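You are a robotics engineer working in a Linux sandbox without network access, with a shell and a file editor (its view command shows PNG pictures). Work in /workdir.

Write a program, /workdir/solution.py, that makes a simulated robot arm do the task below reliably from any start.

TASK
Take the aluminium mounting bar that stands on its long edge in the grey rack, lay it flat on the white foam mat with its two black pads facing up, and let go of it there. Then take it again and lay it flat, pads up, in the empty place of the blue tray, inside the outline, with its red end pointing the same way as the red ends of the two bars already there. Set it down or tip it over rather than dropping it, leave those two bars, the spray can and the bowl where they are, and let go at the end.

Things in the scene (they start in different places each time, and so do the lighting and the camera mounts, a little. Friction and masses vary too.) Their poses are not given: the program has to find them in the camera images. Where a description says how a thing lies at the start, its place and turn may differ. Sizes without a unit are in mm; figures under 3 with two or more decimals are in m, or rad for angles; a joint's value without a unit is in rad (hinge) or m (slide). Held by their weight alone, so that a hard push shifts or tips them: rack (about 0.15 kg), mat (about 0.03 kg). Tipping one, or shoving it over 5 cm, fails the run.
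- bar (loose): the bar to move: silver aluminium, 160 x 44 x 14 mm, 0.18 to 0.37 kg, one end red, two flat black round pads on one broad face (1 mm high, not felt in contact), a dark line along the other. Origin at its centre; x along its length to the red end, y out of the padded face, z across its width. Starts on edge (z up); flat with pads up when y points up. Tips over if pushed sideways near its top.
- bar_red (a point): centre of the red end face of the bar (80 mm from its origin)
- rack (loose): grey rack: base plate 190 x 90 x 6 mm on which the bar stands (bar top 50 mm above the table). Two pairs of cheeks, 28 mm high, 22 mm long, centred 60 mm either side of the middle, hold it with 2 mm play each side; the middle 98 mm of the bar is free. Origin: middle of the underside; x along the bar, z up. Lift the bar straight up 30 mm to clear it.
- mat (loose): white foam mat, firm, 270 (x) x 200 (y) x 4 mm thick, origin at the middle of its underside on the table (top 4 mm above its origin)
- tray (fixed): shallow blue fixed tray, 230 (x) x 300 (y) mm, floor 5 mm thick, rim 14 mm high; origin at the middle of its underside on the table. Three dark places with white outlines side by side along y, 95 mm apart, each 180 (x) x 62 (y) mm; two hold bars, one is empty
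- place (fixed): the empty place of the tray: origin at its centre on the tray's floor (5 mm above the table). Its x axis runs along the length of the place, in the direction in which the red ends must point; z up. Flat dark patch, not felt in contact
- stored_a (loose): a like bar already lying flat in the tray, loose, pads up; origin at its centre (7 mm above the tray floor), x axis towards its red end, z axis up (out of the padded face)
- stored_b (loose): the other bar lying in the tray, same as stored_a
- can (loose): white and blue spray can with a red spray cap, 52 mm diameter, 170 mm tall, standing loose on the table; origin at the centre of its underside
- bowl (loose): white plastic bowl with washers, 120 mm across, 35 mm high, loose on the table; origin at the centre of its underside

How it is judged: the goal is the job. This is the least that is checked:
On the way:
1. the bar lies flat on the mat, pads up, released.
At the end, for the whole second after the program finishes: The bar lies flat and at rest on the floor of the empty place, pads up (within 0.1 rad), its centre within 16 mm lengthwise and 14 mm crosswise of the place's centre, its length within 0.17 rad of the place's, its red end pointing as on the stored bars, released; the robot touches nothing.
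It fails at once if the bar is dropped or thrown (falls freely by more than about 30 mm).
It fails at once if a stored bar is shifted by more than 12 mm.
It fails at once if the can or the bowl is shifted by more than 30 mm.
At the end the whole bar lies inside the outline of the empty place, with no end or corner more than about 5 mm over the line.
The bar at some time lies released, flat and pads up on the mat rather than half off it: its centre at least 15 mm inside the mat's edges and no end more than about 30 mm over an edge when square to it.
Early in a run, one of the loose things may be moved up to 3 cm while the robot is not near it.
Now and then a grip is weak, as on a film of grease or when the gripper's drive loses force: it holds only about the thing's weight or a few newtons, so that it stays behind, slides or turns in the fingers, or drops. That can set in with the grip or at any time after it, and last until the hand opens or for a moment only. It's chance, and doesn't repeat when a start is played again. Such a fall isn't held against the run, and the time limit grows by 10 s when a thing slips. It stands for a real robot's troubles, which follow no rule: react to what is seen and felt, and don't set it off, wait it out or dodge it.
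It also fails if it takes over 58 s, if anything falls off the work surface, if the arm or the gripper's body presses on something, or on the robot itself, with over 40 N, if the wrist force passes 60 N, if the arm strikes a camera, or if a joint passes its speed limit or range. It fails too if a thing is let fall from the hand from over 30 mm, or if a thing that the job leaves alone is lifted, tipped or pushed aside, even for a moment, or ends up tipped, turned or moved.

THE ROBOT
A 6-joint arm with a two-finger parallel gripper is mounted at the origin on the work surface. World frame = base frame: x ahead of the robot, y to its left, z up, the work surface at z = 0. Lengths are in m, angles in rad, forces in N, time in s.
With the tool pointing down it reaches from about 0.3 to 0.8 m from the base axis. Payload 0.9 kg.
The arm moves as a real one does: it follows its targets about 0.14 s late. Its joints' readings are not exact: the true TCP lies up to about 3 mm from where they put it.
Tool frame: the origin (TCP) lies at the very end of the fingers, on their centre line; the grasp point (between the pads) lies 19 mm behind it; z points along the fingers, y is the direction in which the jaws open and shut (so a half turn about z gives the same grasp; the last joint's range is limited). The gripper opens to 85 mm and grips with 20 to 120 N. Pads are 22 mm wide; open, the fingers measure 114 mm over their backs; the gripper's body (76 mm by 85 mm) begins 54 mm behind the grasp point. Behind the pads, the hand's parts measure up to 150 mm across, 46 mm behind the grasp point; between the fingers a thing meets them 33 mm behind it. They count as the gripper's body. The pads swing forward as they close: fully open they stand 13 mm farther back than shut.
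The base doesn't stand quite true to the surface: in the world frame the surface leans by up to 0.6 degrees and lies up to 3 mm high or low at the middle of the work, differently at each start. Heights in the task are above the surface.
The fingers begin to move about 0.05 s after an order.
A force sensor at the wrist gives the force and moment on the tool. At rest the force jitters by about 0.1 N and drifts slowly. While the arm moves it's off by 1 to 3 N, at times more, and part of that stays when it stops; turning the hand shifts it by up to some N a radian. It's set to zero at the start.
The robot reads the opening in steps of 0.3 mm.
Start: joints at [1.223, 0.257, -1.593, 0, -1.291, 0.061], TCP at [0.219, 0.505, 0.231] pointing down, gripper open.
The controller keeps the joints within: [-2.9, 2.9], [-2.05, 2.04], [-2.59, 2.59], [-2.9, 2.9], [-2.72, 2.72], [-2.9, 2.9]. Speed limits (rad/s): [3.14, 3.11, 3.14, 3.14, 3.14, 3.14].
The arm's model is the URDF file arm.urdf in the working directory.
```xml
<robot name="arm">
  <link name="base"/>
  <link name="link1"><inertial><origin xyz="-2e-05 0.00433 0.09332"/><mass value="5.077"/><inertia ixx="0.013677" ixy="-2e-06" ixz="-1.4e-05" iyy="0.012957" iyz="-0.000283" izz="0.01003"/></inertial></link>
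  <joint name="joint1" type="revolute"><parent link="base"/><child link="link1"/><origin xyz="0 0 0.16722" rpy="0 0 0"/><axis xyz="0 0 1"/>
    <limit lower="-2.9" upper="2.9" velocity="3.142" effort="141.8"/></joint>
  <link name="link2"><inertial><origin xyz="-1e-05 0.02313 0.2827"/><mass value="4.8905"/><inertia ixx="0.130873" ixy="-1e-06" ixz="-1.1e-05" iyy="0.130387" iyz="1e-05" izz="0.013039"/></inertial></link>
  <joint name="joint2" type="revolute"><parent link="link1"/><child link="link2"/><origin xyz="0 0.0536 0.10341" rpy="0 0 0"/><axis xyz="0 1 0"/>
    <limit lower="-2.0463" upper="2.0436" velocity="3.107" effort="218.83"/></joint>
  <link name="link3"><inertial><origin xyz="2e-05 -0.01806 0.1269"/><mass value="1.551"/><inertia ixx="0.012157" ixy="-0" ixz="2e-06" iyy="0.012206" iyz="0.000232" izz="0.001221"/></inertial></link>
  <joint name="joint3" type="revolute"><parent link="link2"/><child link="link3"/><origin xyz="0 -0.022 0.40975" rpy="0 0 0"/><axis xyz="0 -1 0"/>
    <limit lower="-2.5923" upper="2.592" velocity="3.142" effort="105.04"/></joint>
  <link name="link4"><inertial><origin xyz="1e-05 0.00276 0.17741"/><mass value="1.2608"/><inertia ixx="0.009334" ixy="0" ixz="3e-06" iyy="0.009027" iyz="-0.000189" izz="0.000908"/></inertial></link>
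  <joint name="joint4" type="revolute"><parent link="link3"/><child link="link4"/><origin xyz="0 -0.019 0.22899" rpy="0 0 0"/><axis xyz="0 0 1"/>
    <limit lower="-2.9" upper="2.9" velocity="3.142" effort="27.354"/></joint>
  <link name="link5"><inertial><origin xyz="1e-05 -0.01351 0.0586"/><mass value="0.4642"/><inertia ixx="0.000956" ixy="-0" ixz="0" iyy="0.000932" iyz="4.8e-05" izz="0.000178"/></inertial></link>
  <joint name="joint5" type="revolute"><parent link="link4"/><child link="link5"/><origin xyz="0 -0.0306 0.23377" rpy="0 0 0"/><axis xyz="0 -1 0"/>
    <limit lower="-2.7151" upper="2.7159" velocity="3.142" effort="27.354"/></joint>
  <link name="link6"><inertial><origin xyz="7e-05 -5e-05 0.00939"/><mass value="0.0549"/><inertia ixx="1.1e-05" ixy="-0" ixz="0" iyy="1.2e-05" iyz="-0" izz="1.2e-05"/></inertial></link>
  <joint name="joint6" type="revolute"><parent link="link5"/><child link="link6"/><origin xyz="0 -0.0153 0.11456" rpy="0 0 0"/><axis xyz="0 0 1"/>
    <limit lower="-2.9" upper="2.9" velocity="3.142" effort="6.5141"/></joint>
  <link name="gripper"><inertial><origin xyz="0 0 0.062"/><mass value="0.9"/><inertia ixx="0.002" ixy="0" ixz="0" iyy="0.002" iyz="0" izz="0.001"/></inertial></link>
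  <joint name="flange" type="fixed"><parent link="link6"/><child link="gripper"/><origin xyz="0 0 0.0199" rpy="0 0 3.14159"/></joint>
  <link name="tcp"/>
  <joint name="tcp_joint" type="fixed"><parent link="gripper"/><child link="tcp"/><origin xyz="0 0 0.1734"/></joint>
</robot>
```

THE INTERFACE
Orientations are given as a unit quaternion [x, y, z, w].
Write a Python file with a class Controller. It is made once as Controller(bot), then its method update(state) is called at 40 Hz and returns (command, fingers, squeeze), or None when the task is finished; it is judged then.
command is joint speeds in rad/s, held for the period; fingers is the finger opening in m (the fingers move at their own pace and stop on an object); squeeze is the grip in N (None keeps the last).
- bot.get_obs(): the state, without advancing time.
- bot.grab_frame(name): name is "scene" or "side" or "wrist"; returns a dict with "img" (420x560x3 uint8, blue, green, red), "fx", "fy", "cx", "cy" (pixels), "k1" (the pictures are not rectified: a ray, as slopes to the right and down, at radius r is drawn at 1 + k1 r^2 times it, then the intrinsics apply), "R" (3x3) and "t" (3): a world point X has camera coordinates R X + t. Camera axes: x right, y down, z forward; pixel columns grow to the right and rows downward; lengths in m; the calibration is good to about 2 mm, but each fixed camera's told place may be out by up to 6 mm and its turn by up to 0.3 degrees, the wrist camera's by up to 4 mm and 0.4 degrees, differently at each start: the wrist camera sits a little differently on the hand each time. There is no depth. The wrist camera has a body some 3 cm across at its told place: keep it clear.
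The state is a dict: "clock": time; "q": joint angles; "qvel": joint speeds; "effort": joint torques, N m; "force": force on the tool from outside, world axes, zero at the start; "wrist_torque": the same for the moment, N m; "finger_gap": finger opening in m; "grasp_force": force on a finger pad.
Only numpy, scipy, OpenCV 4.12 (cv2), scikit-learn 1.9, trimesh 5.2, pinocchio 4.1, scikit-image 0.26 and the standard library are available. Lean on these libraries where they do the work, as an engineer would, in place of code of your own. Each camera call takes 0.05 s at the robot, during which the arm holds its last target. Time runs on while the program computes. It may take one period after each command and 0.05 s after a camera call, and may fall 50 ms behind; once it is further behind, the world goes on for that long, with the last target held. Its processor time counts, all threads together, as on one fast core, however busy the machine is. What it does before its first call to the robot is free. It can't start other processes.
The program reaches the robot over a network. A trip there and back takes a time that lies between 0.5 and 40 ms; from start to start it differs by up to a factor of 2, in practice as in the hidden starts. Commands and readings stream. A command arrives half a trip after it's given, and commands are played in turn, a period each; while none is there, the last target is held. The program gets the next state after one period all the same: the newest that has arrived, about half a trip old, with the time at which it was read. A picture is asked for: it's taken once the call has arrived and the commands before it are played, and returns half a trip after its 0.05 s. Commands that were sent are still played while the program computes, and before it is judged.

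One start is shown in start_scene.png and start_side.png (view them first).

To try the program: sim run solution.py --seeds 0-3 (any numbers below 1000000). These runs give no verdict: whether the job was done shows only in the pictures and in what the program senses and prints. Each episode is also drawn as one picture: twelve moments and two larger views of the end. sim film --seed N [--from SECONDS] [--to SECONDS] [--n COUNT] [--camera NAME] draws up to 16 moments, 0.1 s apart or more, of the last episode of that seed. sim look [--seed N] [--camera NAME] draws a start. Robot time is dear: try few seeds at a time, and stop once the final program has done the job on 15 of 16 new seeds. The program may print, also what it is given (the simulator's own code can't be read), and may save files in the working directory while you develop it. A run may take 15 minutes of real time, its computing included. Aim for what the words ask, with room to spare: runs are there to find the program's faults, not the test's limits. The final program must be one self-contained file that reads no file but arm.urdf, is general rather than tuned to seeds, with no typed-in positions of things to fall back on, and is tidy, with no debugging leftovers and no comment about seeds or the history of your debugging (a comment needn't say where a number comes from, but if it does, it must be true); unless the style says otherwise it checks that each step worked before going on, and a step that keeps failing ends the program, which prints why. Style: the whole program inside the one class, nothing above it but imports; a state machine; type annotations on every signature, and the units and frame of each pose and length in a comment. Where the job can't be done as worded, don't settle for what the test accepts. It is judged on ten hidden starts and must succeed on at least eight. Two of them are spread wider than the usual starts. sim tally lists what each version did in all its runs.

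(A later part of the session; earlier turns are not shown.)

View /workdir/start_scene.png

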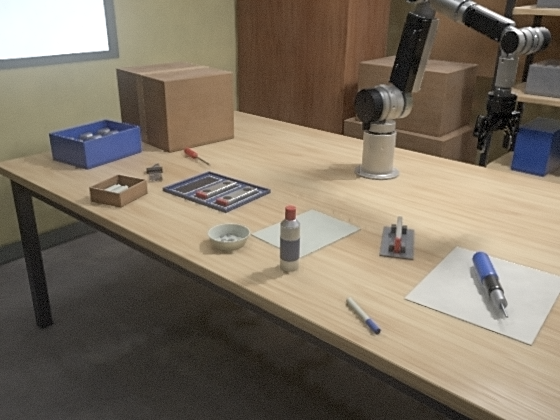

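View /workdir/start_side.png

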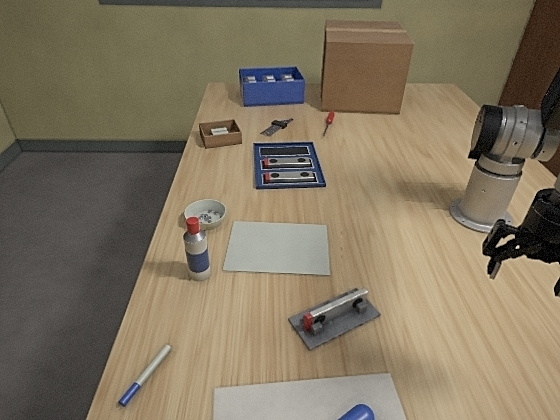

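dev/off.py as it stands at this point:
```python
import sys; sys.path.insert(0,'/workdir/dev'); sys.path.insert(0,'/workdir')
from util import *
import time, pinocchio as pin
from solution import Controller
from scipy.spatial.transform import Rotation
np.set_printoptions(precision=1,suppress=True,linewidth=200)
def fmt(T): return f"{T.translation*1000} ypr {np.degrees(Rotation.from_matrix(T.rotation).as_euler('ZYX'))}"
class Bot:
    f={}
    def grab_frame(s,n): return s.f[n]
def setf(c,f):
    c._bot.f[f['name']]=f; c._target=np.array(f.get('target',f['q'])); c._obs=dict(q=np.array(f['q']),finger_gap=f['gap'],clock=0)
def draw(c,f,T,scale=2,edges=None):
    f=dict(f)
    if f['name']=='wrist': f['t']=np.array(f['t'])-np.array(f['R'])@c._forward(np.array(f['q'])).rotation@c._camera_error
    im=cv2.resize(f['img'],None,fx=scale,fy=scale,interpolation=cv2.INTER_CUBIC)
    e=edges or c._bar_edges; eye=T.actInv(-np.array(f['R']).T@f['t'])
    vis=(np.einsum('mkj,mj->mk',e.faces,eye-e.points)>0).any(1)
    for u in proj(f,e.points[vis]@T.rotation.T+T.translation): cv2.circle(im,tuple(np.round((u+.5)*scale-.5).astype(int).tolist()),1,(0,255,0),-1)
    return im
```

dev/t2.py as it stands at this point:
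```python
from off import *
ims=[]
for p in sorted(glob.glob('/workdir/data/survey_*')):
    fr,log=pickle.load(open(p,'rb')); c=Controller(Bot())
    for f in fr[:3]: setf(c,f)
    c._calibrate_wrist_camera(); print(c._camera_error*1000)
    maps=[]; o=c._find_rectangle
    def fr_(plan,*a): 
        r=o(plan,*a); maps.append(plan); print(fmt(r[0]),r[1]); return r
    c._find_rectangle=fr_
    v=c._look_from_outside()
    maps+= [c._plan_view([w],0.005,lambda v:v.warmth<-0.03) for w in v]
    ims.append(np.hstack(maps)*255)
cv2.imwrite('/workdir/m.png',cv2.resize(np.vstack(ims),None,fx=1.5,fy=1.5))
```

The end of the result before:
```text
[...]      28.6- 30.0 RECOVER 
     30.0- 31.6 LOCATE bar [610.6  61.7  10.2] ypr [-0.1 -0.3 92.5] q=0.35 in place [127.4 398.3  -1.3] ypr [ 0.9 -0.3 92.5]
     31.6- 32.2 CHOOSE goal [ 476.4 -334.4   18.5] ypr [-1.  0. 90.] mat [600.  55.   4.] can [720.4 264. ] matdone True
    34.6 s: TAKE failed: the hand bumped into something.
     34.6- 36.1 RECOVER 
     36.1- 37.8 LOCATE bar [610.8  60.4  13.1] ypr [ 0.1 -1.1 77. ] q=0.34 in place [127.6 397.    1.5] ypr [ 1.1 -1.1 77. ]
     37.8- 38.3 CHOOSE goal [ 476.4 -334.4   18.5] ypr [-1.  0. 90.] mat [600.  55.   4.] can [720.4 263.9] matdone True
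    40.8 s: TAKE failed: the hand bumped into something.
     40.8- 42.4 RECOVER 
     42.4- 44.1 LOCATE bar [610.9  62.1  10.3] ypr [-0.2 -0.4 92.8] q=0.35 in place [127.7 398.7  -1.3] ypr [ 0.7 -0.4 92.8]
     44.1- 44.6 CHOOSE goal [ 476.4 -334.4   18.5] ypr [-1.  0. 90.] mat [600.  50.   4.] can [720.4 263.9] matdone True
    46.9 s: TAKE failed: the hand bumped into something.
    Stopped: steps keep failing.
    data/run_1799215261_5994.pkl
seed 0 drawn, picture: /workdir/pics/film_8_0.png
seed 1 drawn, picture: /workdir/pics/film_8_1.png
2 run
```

```bash
cd /workdir; cat > dev/show.py <<'E'
from off import *
d=pickle.load(open(sys.argv[1],'rb')); c=Controller(Bot()); c._camera_error=d['camerr']
fits={f[0]:f for f in d['fits']}; ims=[]
for i,f in enumerate(d['frames']):
    if f['name']!='wrist' or i==0: continue
    if i in fits: im=draw(c,f,pin.SE3(fits[i][1])); txt=f"q {fits[i][2]:.2f} cpu {fits[i][-1]:.2f}"
    else: im=cv2.resize(f['img'],None,fx=2,fy=2); txt=''
    im=im[:560,240:880].copy(); cv2.putText(im,f"{i} {f['clock']:.1f} {f['state']} {txt}",(5,20),0,0.6,(255,255,0),2); ims.append(im)
a=int(sys.argv[2]) if len(sys.argv)>2 else 0; n=int(sys.argv[3]) if len(sys.argv)>3 else 9
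ims=ims[a:a+n]
while len(ims)%3: ims.append(ims[0]*0)
cv2.imwrite('/workdir/m.png',np.vstack([np.hstack(ims[i:i+3]) for i in range(0,len(ims),3)]))
E
cat > dev/trace.py <<'E'
from off import *
d=pickle.load(open(sys.argv[1],'rb')); c=Controller(Bot())
for st,q,fg,cur in d['log'][::int(sys.argv[4]) if len(sys.argv)>4 else 1]:
    if float(sys.argv[2])<=st['clock']<=float(sys.argv[3]): print(f"{st['clock']:.3f} {cur} tgt {c._forward(q).translation*1000} act {c._forward(np.array(st['q'])).translation*1000} F {st['force']} M {st['wrist_torque']*100} gap {st['finger_gap']*1000:.1f}/{fg*1000:.0f} gf {st['grasp_force']:.0f}")
E
python dev/show.py data/run_1799215262_5993.pkl 0 6; python dev/trace.py data/run_1799215262_5993.pkl 5.3 10.5 3;  python dev/trace.py data/run_1799215261_5994.pkl 15.3 16.6 1; sim film --seed 0 --from 9.5 --to 11.5 --n 12 --camera wrist
```

View /workdir/m.png

```text
5.317 TAKE tgt [472.4 349.1  29.4] act [471.5 349.2  33.1] F [ 0.8 -0.2 -1.6] M [-5.3  7.2 -1. ] gap 36.1/36 gf 0
5.392 TAKE tgt [472.4 349.1  29.4] act [471.6 348.8  29.3] F [ 0.3  0.1 -0.5] M [-4.1  7.2  0. ] gap 36.1/36 gf 0
5.467 TAKE tgt [472.4 349.1  29.4] act [472.1 348.9  29.1] F [ 0.5 -0.1  0.4] M [-2.6  5.7 -0.5] gap 36.1/36 gf 0
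5.542 TAKE tgt [472.5 349.1  28.4] act [472.3 349.   29.1] F [ 0.5 -0.3  0.1] M [-4.   6.6 -0.5] gap 36.1/36 gf 0
5.617 TAKE tgt [472.7 349.2  27.3] act [472.4 349.1  29.1] F [ 0.3 -0.1  0.3] M [-4.6  7.5 -0.5] gap 36.1/36 gf 0
5.692 TAKE tgt [472.8 349.2  26.3] act [472.7 349.4  29.2] F [ 0.4 -0.3  0.4] M [-6.   8.2 -0.8] gap 36.1/36 gf 0
5.767 TAKE tgt [473.  349.3  25.3] act [473.  349.5  28.7] F [ 0.6 -0.3  0.2] M [-4.4  7.1 -0.3] gap 36.1/36 gf 0
5.842 TAKE tgt [473.1 349.4  24.2] act [473.1 349.5  27.5] F [ 0.6 -0.3  0. ] M [-3.8  7.5 -0.2] gap 36.1/36 gf 0
5.917 TAKE tgt [473.2 349.4  23.2] act [473.1 349.4  26.1] F [ 0.7 -0.3  0.3] M [-5.3  6.9 -0. ] gap 36.1/36 gf 0
5.992 TAKE tgt [473.4 349.5  22.2] act [473.1 349.4  24.8] F [0.7 0.1 0.2] M [-3.9  7.5 -0.4] gap 36.1/36 gf 0
6.067 TAKE tgt [473.5 349.5  21.5] act [473.2 349.4  23.6] F [0.4 0.1 0.2] M [-4.8  7.1 -0.5] gap 36.1/36 gf 0
6.142 TAKE tgt [473.5 349.5  21.5] act [473.3 349.4  22.5] F [0.3 0.  0. ] M [-3.9  7.4 -0.1] gap 36.1/36 gf 0
6.217 TAKE tgt [473.5 349.5  21.5] act [473.2 349.3  21.7] F [ 0.5 -0.4 -0. ] M [-4.9  7.3  0.3] gap 36.1/0 gf 0
6.292 TAKE tgt [473.5 349.5  21.5] act [473.3 349.3  21.5] F [ 0.5 -0.2 -0.1] M [-3.6  6.6 -1.2] gap 34.7/0 gf 0
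6.367 TAKE tgt [473.5 349.5  21.5] act [473.3 349.3  21.5] F [ 0.5 -0.1 -0. ] M [-4.4  7.4 -1. ] gap 23.9/0 gf 0
6.442 TAKE tgt [473.5 349.5  21.5] act [473.6 349.2  21.7] F [-0.5 -3.9  7.9] M [-46.8   4.1  40. ] gap 13.2/0 gf 60
6.517 TAKE tgt [473.5 349.5  21.5] act [473.7 349.3  21.7] F [-1.  -1.1  4.3] M [-14.1  28.6  -7.6] gap 13.2/0 gf 79
6.592 TAKE tgt [473.5 349.5  22.8] act [473.7 349.3  21.7] F [-1.  -1.   4.3] M [-14.2  28.8  -7.6] gap 13.2/0 gf 79
6.667 TAKE tgt [473.5 349.5  29.6] act [473.7 349.3  21.7] F [-1.  -1.1  4.3] M [-14.7  28.3  -6.9] gap 13.2/0 gf 79
6.742 TAKE tgt [473.5 349.5  42.1] act [473.6 349.2  21.8] F [ 0.9  0.2 -4. ] M [-4.3  8.5 -0.4] gap 12.8/0 gf 78
6.817 TAKE tgt [473.5 349.5  56.9] act [472.2 347.7  25.3] F [ 0.2 -0.6 -5.5] M [-11.1  20.8  -0.6] gap 12.8/0 gf 78
6.892 TAKE tgt [473.5 349.5  69.4] act [472.2 347.7  36.4] F [ 0.2 -0.5 -3.3] M [-7.8 18.7 -0.6] gap 12.8/0 gf 78
6.967 TAKE tgt [473.5 349.5  76.2] act [473.4 348.7  51.5] F [ 0.5 -0.1 -2.9] M [-5.8 13.8 -0.8] gap 12.8/0 gf 78
7.042 TAKE tgt [473.5 349.5  77.5] act [474.3 349.4  65.1] F [ 0.5 -0.5 -1.9] M [-6.4 12.8 -0.9] gap 12.8/0 gf 78
7.117 CARRY tgt [473.9 349.2  77.4] act [474.6 349.9  73.8] F [ 0.3  0.4 -1.7] M [-4.9 12.8 -0.2] gap 12.8/0 gf 78
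7.192 CARRY tgt [476.3 347.   77.3] act [474.4 349.9  76.9] F [ 0.6  0.1 -2.4] M [-7.1 12.6 -0.4] gap 12.8/0 gf 78
7.267 CARRY tgt [482.1 341.6  76.9] act [474.  349.4  77.3] F [-0.3  0.5 -3.8] M [-3.4 20.7  0.4] gap 12.8/0 gf 78
7.342 CARRY tgt [491.7 332.5  76.3] act [476. 348.  79.] F [-0.   0.2 -3.1] M [-2.4 23.1  0.7] gap 12.8/0 gf 78
7.417 CARRY tgt [504.9 319.2  75.4] act [481.5 344.   80. ] F [-1.3  1.2 -2.7] M [ 1.2 20.9  1.6] gap 12.8/0 gf 78
7.492 CARRY tgt [520.8 301.9  74.3] act [490.2 335.9  79.7] F [-0.9  1.6 -2.2] M [ 0.9 18.2  2. ] gap 12.8/0 gf 78
7.567 CARRY tgt [538.5 281.   73.1] act [502.4 323.8  78.8] F [-0.1  1.6 -4. ] M [-2.3 11.5  1.1] gap 12.8/0 gf 78
7.642 CARRY tgt [556.5 257.5  71.7] act [517.8 307.6  77.5] F [-0.4  0.6 -3.5] M [-7.8  2.4  0.3] gap 12.8/0 gf 78
7.717 CARRY tgt [573.7 232.7  70.4] act [535.2 287.5  76. ] F [ 0.2  1.5 -3.5] M [-17.4  -6.1  -0.9] gap 12.8/0 gf 78
7.792 CARRY tgt [589.  208.1  69.1] act [553.3 264.4  74.3] F [ 1.1  1.1 -2.6] M [-30.1 -13.1  -3.2] gap 12.8/0 gf 78
7.867 CARRY tgt [601.7 185.4  67.9] act [570.8 239.3  72.5] F [ 1.6  0.1 -2.3] M [-44.8 -15.3  -3.5] gap 12.8/0 gf 78
7.942 CARRY tgt [611.5 166.2  67. ] act [586.6 213.9  70.9] F [ 0.8 -0.3 -2.2] M [-61.5 -15.1  -4.1] gap 12.8/0 gf 78
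8.017 CARRY tgt [618.4 151.6  66.3] act [599.9 190.   69.4] F [ 0.8 -2.2 -3.9] M [-74.1 -11.   -4.7] gap 13.2/0 gf 78
8.092 CARRY tgt [622.7 142.2  65.8] act [610.9 169.1  68.7] F [ 0.5 -1.3 -3.1] M [-85.5  -3.4  -3.2] gap 13.2/0 gf 78
8.167 CARRY tgt [624.7 137.6  65.6] act [620.4 152.7  69.2] F [ 0.3 -2.  -2.9] M [-89.8  -2.8  -8.1] gap 13.2/0 gf 78
8.242 CARRY tgt [625.2 136.4  65.5] act [625.8 141.5  69.1] F [ 1.1 -1.9 -3.1] M [-93.9   5.1  -6. ] gap 13.2/0 gf 78
8.317 CARRY tgt [625.2 136.3  65.5] act [628.2 135.5  68.8] F [ 0.7 -2.  -3.2] M [-93.5   6.6  -5.6] gap 13.2/0 gf 78
8.392 CARRY tgt [625.2 136.3  65.5] act [628.5 134.3  68.5] F [ 0.6 -1.3 -3.1] M [-89.2   9.2  -3.1] gap 13.2/0 gf 78
8.467 CARRY tgt [625.2 136.3  65.5] act [627.7 135.3  68.2] F [ 0.3 -0.6 -3.2] M [-83.7  11.   -1.3] gap 13.2/0 gf 78
8.600 SET_DOWN tgt [625.2 136.3  65. ] act [626.8 135.8  67.4] F [ 0.7 -0.7 -3.3] M [-85.4   8.9  -2.4] gap 13.2/0 gf 78
8.675 SET_DOWN tgt [625.2 136.3  59.8] act [626.5 135.9  66.9] F [ 0.6 -0.7 -3.3] M [-84.7  10.3  -2.4] gap 13.2/0 gf 78
8.750 SET_DOWN tgt [625.2 136.3  49.5] act [626.2 136.2  66. ] F [ 1.1 -0.5 -2.5] M [-82.1   8.6  -2.6] gap 13.2/0 gf 78
8.825 SET_DOWN tgt [625.2 136.3  39.3] act [625.6 136.8  61.9] F [ 0.3 -0.1 -2.7] M [-74.7  10.8   1.3] gap 13.2/0 gf 78
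8.900 SET_DOWN tgt [625.2 136.3  34. ] act [625.8 136.8  52.8] F [ 0.8 -1.2 -3. ] M [-83.1   7.8  -4. ] gap 13.2/0 gf 78
8.975 SET_DOWN tgt [625.2 136.3  33.5] act [625.  136.9  42.1] F [ 0.6 -1.3 -3.3] M [-90.6   9.7  -3.1] gap 13.2/0 gf 78
9.050 SET_DOWN tgt [625.2 136.3  33.5] act [624.1 137.   34.8] F [-0.1 -1.  -4.4] M [-93.8  12.4   0.2] gap 13.2/0 gf 78
9.125 SET_DOWN tgt [625.2 136.3  33.5] act [624.1 137.1  32.8] F [ 0.4 -0.6 -3.6] M [-89.4  11.1  -1.1] gap 13.2/0 gf 78
9.200 SET_DOWN tgt [625.2 136.4  32.8] act [624.4 137.1  32.8] F [ 0.6 -0.6 -3.3] M [-85.3   9.   -1.2] gap 13.2/0 gf 78
9.275 SET_DOWN tgt [625.2 136.4  31.8] act [624.6 137.   32.8] F [ 0.5 -0.5 -2.9] M [-84.7   9.6  -2.3] gap 13.2/0 gf 78
9.350 SET_DOWN tgt [625.2 136.4  30.8] act [624.8 137.   32.8] F [ 0.7 -0.5 -3.2] M [-85.    9.9  -1.4] gap 13.2/0 gf 78
9.425 SET_DOWN tgt [625.2 136.4  29.7] act [625.2 137.   32.7] F [ 0.6 -0.5 -2.7] M [-83.5   8.2  -2.5] gap 12.8/0 gf 78
9.500 SET_DOWN tgt [625.3 136.4  28.7] act [625.3 137.   32.1] F [ 0.5 -0.5 -3.1] M [-84.9   9.3  -2.4] gap 13.2/0 gf 78
9.575 SET_DOWN tgt [625.3 136.4  27.7] act [625.2 137.   30.8] F [ 0.7 -0.6 -3.2] M [-85.    9.7  -1.7] gap 13.2/0 gf 78
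9.650 SET_DOWN tgt [625.3 136.4  26.6] act [625.  137.   29.4] F [ 0.7 -0.9 -3.1] M [-85.4  10.   -1.9] gap 13.2/0 gf 78
9.725 SET_DOWN tgt [625.3 136.4  25.6] act [624.9 136.9  28.2] F [ 0.3 -0.7 -1.3] M [-57.2  -7.6   1.6] gap 13.2/0 gf 79
9.800 SET_DOWN tgt [625.3 136.4  26. ] act [624.8 137.   27.5] F [-1.2 -1.5  3.6] M [-12.5 -23.9  11.6] gap 13.2/0 gf 79
9.875 SET_DOWN tgt [625.3 136.4  27. ] act [625.  137.   27.2] F [-2.7 -1.2  6.1] M [ 23.5 -20.6  34.7] gap 13.2/0 gf 80
9.950 TIP_OVER tgt [625.3 136.4  27.7] act [625.2 137.   27.2] F [-1.9 -0.8  5.1] M [ 15.1 -22.7  28.3] gap 13.2/13 gf 80
10.025 TIP_OVER tgt [625.5 138.1  29.2] act [625.2 137.   27.3] F [-2.  -0.6  5. ] M [ 20.5 -24.   30.7] gap 13.2/18 gf 80
10.100 TIP_OVER tgt [626.  141.6  32.5] act [625.6 136.7  27. ] F [ 1.  -0.9 -0.4] M [-54.    4.4  -3.1] gap 16.7/28 gf 0
10.175 TIP_OVER tgt [626.4 144.2  34.8] act [625.7 136.8  27.1] F [ 0.5 -1.2 -0.6] M [-53.8   5.7  -2.6] gap 25.7/35 gf 0
10.250 TIP_OVER tgt [626.4 144.4  35. ] act [626.  138.7  29. ] F [ 0.  -0.7 -1.8] M [-66.9   4.4  -3.4] gap 34.4/36 gf 1
10.325 TIP_OVER tgt [626.3 144.   35. ] act [626.3 141.4  31.9] F [ 0.7 -0.7 -2.4] M [-75.3   7.6  -0.4] gap 36.1/36 gf 1
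10.400 TIP_OVER tgt [626.2 142.2  35. ] act [626.8 143.   33.8] F [-0.1 -0.4 -0.6] M [-57.9  11.9   3.8] gap 36.1/36 gf 0
10.475 TIP_OVER tgt [625.8 138.8  35. ] act [627.2 143.1  34.7] F [ 0.5 -0.9 -0.7] M [-59.9   9.1   1.7] gap 36.1/36 gf 0
15.308 TAKE tgt [608.5  56.9   7.4] act [609.5  56.7  10.8] F [-0.6  0.2 -0.3] M [-2.   1.4 -0. ] gap 65.9/66 gf 0
15.333 TAKE tgt [608.5  56.9   7.1] act [609.4  56.7  10.3] F [-0.5 -0.1 -0.2] M [-1.4  0.9 -0.3] gap 65.9/66 gf 0
15.358 TAKE tgt [608.5  57.    6.7] act [609.3  56.6   9.9] F [-0.3 -0.2  0. ] M [-3.2  0.4 -0.6] gap 65.9/66 gf 0
15.383 TAKE tgt [608.5  57.    6.4] act [609.3  56.6   9.4] F [-0.1 -0.3  0.2] M [-2.5  1.  -0.2] gap 65.9/66 gf 0
15.408 TAKE tgt [608.5  57.    6. ] act [609.2  56.6   9. ] F [-0.2 -0.   0.2] M [-1.7  0.7 -0.9] gap 65.9/66 gf 0
15.433 TAKE tgt [608.5  57.    5.7] act [609.2  56.6   8.6] F [-0.5 -0.1  0.5] M [-2.7  1.  -0.1] gap 65.9/66 gf 0
15.458 TAKE tgt [608.5  57.    5.3] act [609.2  56.6   8.2] F [-0.4 -0.1  0.2] M [-1.7  0.4 -0.5] gap 65.9/66 gf 0
15.483 TAKE tgt [608.5  57.    5. ] act [609.2  56.6   7.8] F [-0.4 -0.2  0.2] M [-2.7  1.2 -0.3] gap 65.9/66 gf 0
15.508 TAKE tgt [608.5  57.    4.6] act [609.2  56.6   7.4] F [-0.3  0.1  0.1] M [-2.9  0.8  0.3] gap 65.9/66 gf 0
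15.533 TAKE tgt [608.5  57.    4.3] act [609.1  56.6   7.1] F [-0.5  0.1 -0. ] M [-2.3  0.8  0.2] gap 65.9/66 gf 0
15.558 TAKE tgt [608.5  57.    4.3] act [609.1  56.6   6.7] F [-0.4 -0.1  0.1] M [-1.8  0.8 -0.4] gap 65.9/66 gf 0
15.583 TAKE tgt [608.5  57.    4.3] act [609.1  56.6   6.3] F [-0.6 -0.3 -0.1] M [-2.2  0.4  1. ] gap 65.9/66 gf 0
15.608 TAKE tgt [608.5  57.    4.3] act [609.1  56.6   6. ] F [-0.5 -0.1 -0.1] M [-1.9  0.6  0.2] gap 65.9/66 gf 0
15.633 TAKE tgt [608.5  57.    4.3] act [609.1  56.6   5.6] F [-0.6 -0.2 -0.2] M [-2.7  0.7 -0. ] gap 65.9/66 gf 0
15.658 TAKE tgt [608.5  57.    4.3] act [609.1  56.6   5.3] F [-0.6  0.1 -0.2] M [-2.9  1.   0.4] gap 65.9/66 gf 0
15.683 TAKE tgt [608.5  57.    4.3] act [609.   56.6   5.1] F [-0.6  0.1 -0.3] M [-2.9  0.9 -0.3] gap 65.9/66 gf 0
15.708 TAKE tgt [608.5  57.    4.3] act [609.   56.5   4.9] F [-0.7  0.  -0.2] M [-1.7  1.8 -0.4] gap 65.9/0 gf 0
15.733 TAKE tgt [608.5  57.    4.3] act [609.   56.5   4.8] F [-0.5  0.2 -0.1] M [-2.   1.5  0.6] gap 65.9/0 gf 0
15.758 TAKE tgt [608.5  57.    4.3] act [609.   56.5   4.8] F [-0.6  0.1 -0.1] M [-2.2  1.4 -0.4] gap 65.9/0 gf 0
15.783 TAKE tgt [608.5  57.    4.3] act [609.   56.5   4.8] F [-0.6  0.1 -0.3] M [-3.   0.3 -0.8] gap 63.5/0 gf 0
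15.808 TAKE tgt [608.5  57.    4.3] act [609.   56.5   4.8] F [-0.5  0.2 -0.1] M [-1.7  0.6 -0.3] gap 60.0/0 gf 0
15.833 TAKE tgt [608.5  57.    4.3] act [609.1  56.5   4.8] F [-0.6  0.1 -0. ] M [-1.7  0.   0.7] gap 56.6/0 gf 0
15.858 TAKE tgt [608.5  57.    4.3] act [609.1  56.5   4.8] F [-0.7  0.1 -0.1] M [-2.2  1.7 -0.6] gap 52.7/0 gf 0
15.883 TAKE tgt [608.5  57.    4.3] act [609.1  56.5   4.8] F [-0.6  0.  -0. ] M [-2.2  1.2 -0.5] gap 49.3/0 gf 0
15.908 TAKE tgt [608.5  57.    4.3] act [609.1  56.5   4.8] F [-0.5 -2.   1.7] M [-35.3   2.   -0.7] gap 45.5/0 gf 1
15.933 TAKE tgt [608.5  57.    4.3] act [609.3  56.7   5.2] F [-6.3 -0.6 23.9] M [-19.  102.9   2.1] gap 42.3/0 gf 67
15.958 TAKE tgt [608.5  57.    4.3] act [609.3  56.7   5.3] F [-6.2 -2.1 31.1] M [-31.   93.8   1.2] gap 42.0/0 gf 81
15.983 TAKE tgt [608.5  57.    4.3] act [609.4  56.7   5.3] F [-6.5 -1.7 31.5] M [-23.1 105.1   1.6] gap 42.0/0 gf 81
16.008 TAKE tgt [608.5  57.    4.3] act [609.4  56.7   5.3] F [-6.7 -1.6 31.9] M [-19.8 107.7   3.1] gap 42.0/0 gf 81
16.033 TAKE tgt [608.5  57.    4.3] act [609.4  56.7   5.3] F [-6.8 -1.5 31.9] M [-17.7 108.3   3. ] gap 42.0/0 gf 81
16.058 TAKE tgt [608.5  57.    4.7] act [609.4  56.7   5.3] F [-6.6 -1.5 31.8] M [-18.8 109.3   3.1] gap 42.0/0 gf 81
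16.083 TAKE tgt [608.5  57.    5.6] act [609.3  56.7   5.3] F [-6.6 -1.5 31.9] M [-17.7 109.3   1.9] gap 42.0/0 gf 81
16.108 TAKE tgt [608.5  57.    7.2] act [609.4  56.7   5.3] F [-6.7 -1.6 32. ] M [-18.4 108.1   2.7] gap 42.0/0 gf 81
16.133 TAKE tgt [608.5  57.    9.5] act [609.4  56.7   5.3] F [-6.8 -1.4 31.9] M [-18.1 108.8   2.7] gap 42.0/0 gf 81
16.158 TAKE tgt [608.5  57.   12.5] act [609.4  56.7   5.3] F [-6.1 -1.4 30.4] M [-19.   97.9   2.2] gap 42.0/0 gf 81
16.183 TAKE tgt [608.5  57.   16. ] act [609.4  56.7   5.3] F [-3.8 -1.3 22. ] M [-22.9  56.    1. ] gap 42.0/0 gf 80
16.208 TAKE tgt [608.5  57.   12.5] act [609.3  56.7   5.4] F [-1.  -1.6  9.4] M [-30.7   7.2  -0.2] gap 42.0/0 gf 80
16.233 TAKE tgt [608.5  57.    9.5] act [609.2  56.7   5.5] F [ 0.1  0.4 -3.4] M [-1.4 -7.3 -0.7] gap 42.0/0 gf 81
16.258 TAKE tgt [608.5  57.    7.2] act [608.7  56.7   5.9] F [-0.2  0.2 -3. ] M [-4.1 -1.4 -0.9] gap 42.0/0 gf 81
16.283 TAKE tgt [608.5  57.    5.6] act [608.1  56.6   6.6] F [-1.   0.5 -2.9] M [-1.7  7.7  0.6] gap 42.0/0 gf 81
16.308 TAKE tgt [608.5  57.    4.7] act [607.9  56.6   7.2] F [-0.9  0.1 -1.9] M [-5.6  8.3  0.1] gap 42.0/0 gf 81
16.333 TAKE tgt [608.5  57.    4.3] act [607.9  56.6   7.4] F [-0.   0.3 -1.8] M [-1.5 -2.3 -0.1] gap 42.0/0 gf 81
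16.358 TAKE tgt [608.5  57.    4.3] act [607.8  56.6   7.3] F [-1.2 -0.1 -3.5] M [-5.2  9.5  0.5] gap 42.0/0 gf 81
16.383 RECOVER tgt [608.5  57.    4.3] act [607.9  56.6   7.4] F [-0.3  0.1 -2.2] M [-3.6  1.7 -0. ] gap 42.0/0 gf 81
16.408 RECOVER tgt [608.5  57.    4.3] act [608.1  56.6   7.3] F [-0.9 -0.  -2.8] M [-3.9  7.3 -0.1] gap 42.0/0 gf 81
16.433 RECOVER tgt [608.5  57.    4.3] act [608.5  56.7   7.2] F [-0.3  0.1 -2.3] M [-3.5 -0.1 -1.3] gap 42.0/0 gf 81
16.458 RECOVER tgt [608.5  57.    4.3] act [608.8  56.7   6.9] F [-0.4  0.1 -3. ] M [-4.2  1.  -0.6] gap 42.0/0 gf 81
16.483 RECOVER tgt [608.5  57.    4.3] act [609.   56.8   6.7] F [-0.5 -0.1 -2.8] M [-3.7 -0.2  0.1] gap 42.0/0 gf 81
16.508 RECOVER tgt [608.5  57.    4.3] act [609.1  56.8   6.4] F [-0.7 -0.2 -3. ] M [-4.3  1.7 -0.4] gap 42.0/0 gf 81
16.533 RECOVER tgt [608.5  57.    4.3] act [609.1  56.9   6.2] F [-0.6  0.2 -2.9] M [-3.6  1.4 -0.1] gap 42.0/0 gf 81
16.558 RECOVER tgt [608.5  57.    4.3] act [609.1  56.9   6. ] F [-0.6  0.1 -3.1] M [-3.4  2.3  0.2] gap 42.0/0 gf 81
16.583 RECOVER tgt [608.5  57.    4.3] act [609.1  57.    5.8] F [-0.6  0.1 -2.8] M [-3.   1.7 -0.1] gap 42.0/0 gf 81
picture: /workdir/pics/part_0_0.png
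```

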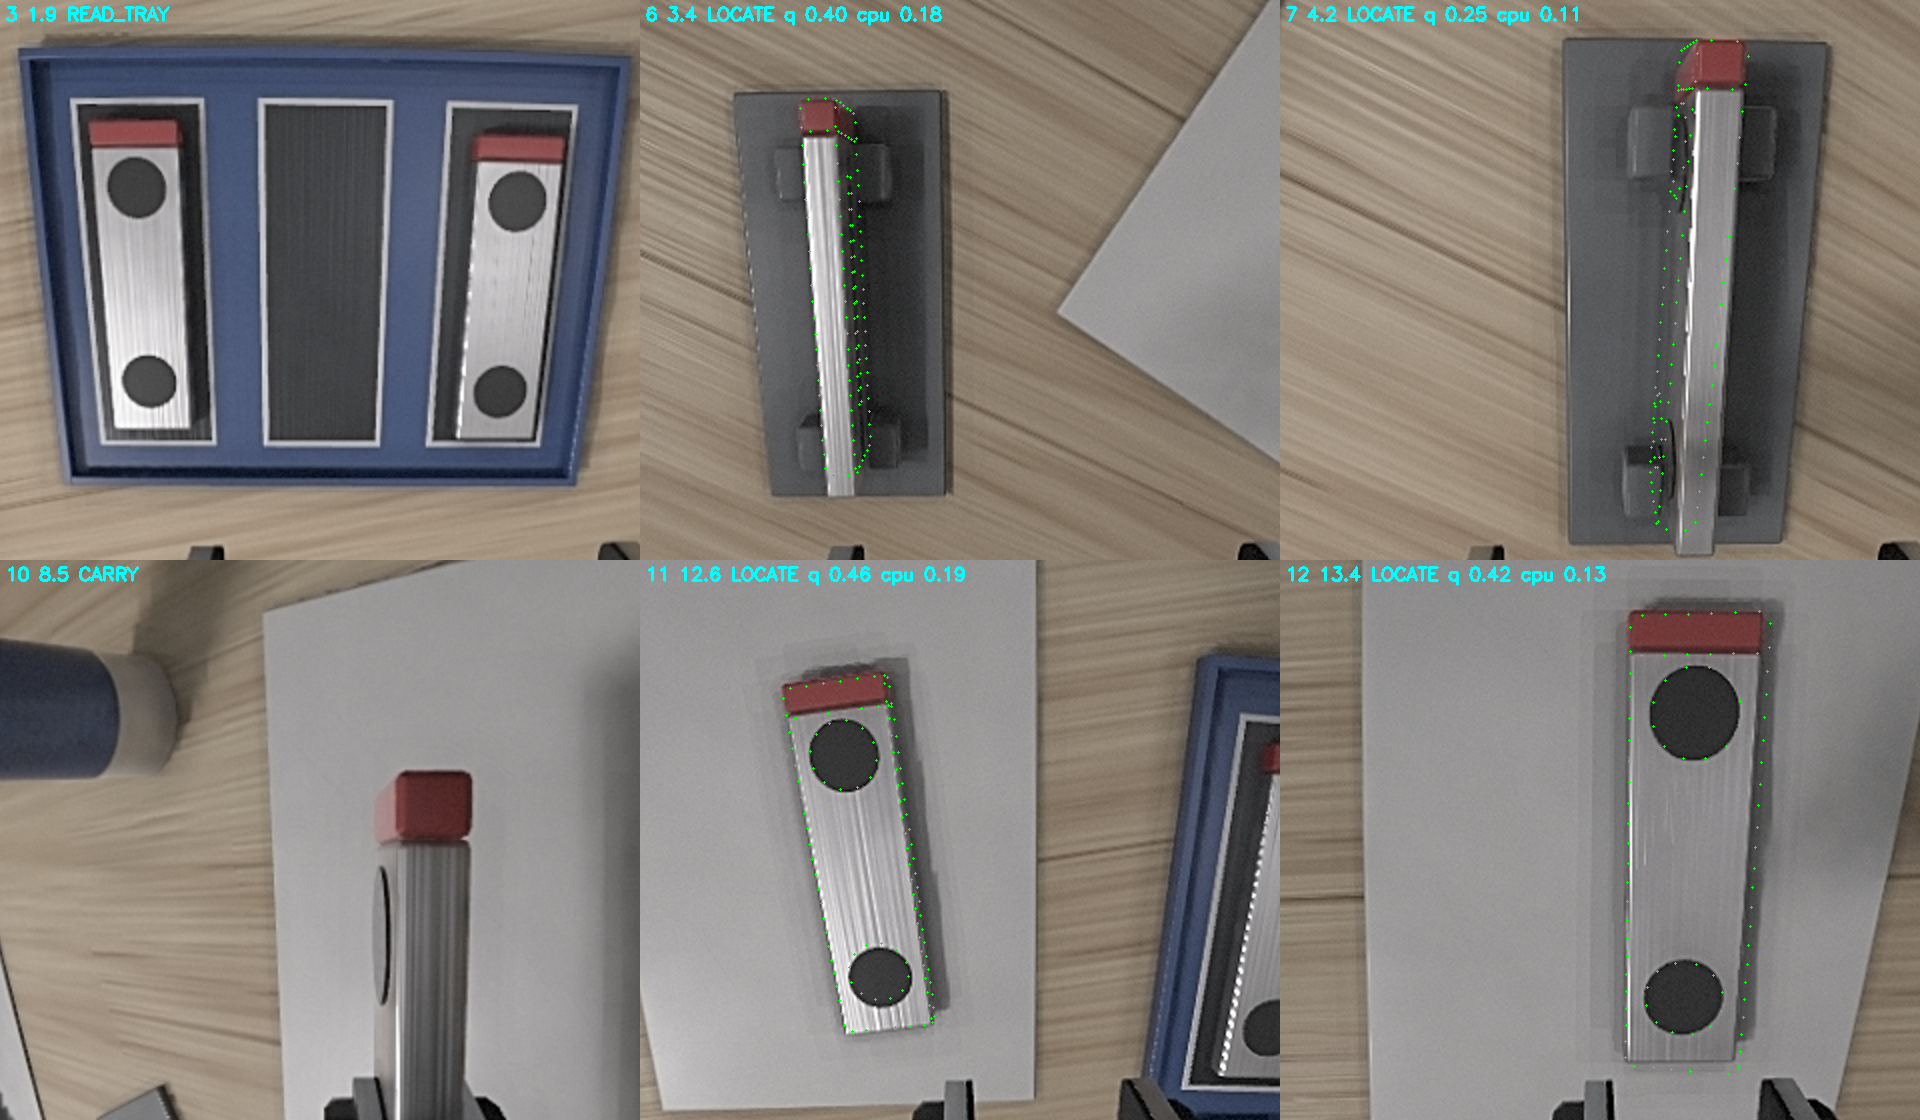

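```bash
cd /workdir; cat > dev/t3.py <<'E'
from off import *
from scipy.optimize import minimize
for p in sorted(glob.glob('/workdir/data/run_*')):
    d=pickle.load(open(p,'rb')); c=Controller(Bot()); c._camera_error=d['camerr']; f=d['frames'][3]; setf(c,f); v=c._look('wrist')
    P=pin.SE3(d['place']); st=d['stored']; cen=(st.sum(0)-[0,0,.014]+P.translation)/3
    ridge=cv2.GaussianBlur(np.minimum(cv2.morphologyEx(np.log(v.light), cv2.MORPH_TOPHAT, np.ones((7, 7))),.9),(0,0),1)
    run=np.linspace(-1,1,24); ol=np.array([(x,s) for x in run for s in (1,-1)]+[(e,y) for y in run[::2] for e in (1,-1)])
    def sc(o):
        o=o/1000
        pts=(np.pad(ol*[.09+o[4],.031+o[5]],((0,0),(0,1)))+np.outer([-1,0,1],[0,.095,0])[:,None]).reshape(-1,3)
        R=Rotation.from_euler('Z',o[3]*5).as_matrix()@P.rotation
        return -c._sample(v,ridge,(pts@R.T+cen+o[:3])[None]).mean()
    r=minimize(sc,np.zeros(6),method='Nelder-Mead',options=dict(initial_simplex=np.vstack([np.zeros(6),np.eye(6)]),maxfev=3000)); print(r.x.round(2).tolist(),r.fun,sc(np.zeros(6)),cen*1000)
E
python dev/t3.py
```

View /workdir/pics/part_0_0.png

```text
[-0.57, 0.19, -4.51, 0.19, 1.44, 1.44] -0.5874634385108948 -0.4931105 [ 476.4 -334.4   11.5]
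[-0.65, -0.47, -4.7, 0.17, 1.41, 1.48] -0.6397969126701355 -0.55019176 [ 547.7 -162.6   12.2]
```

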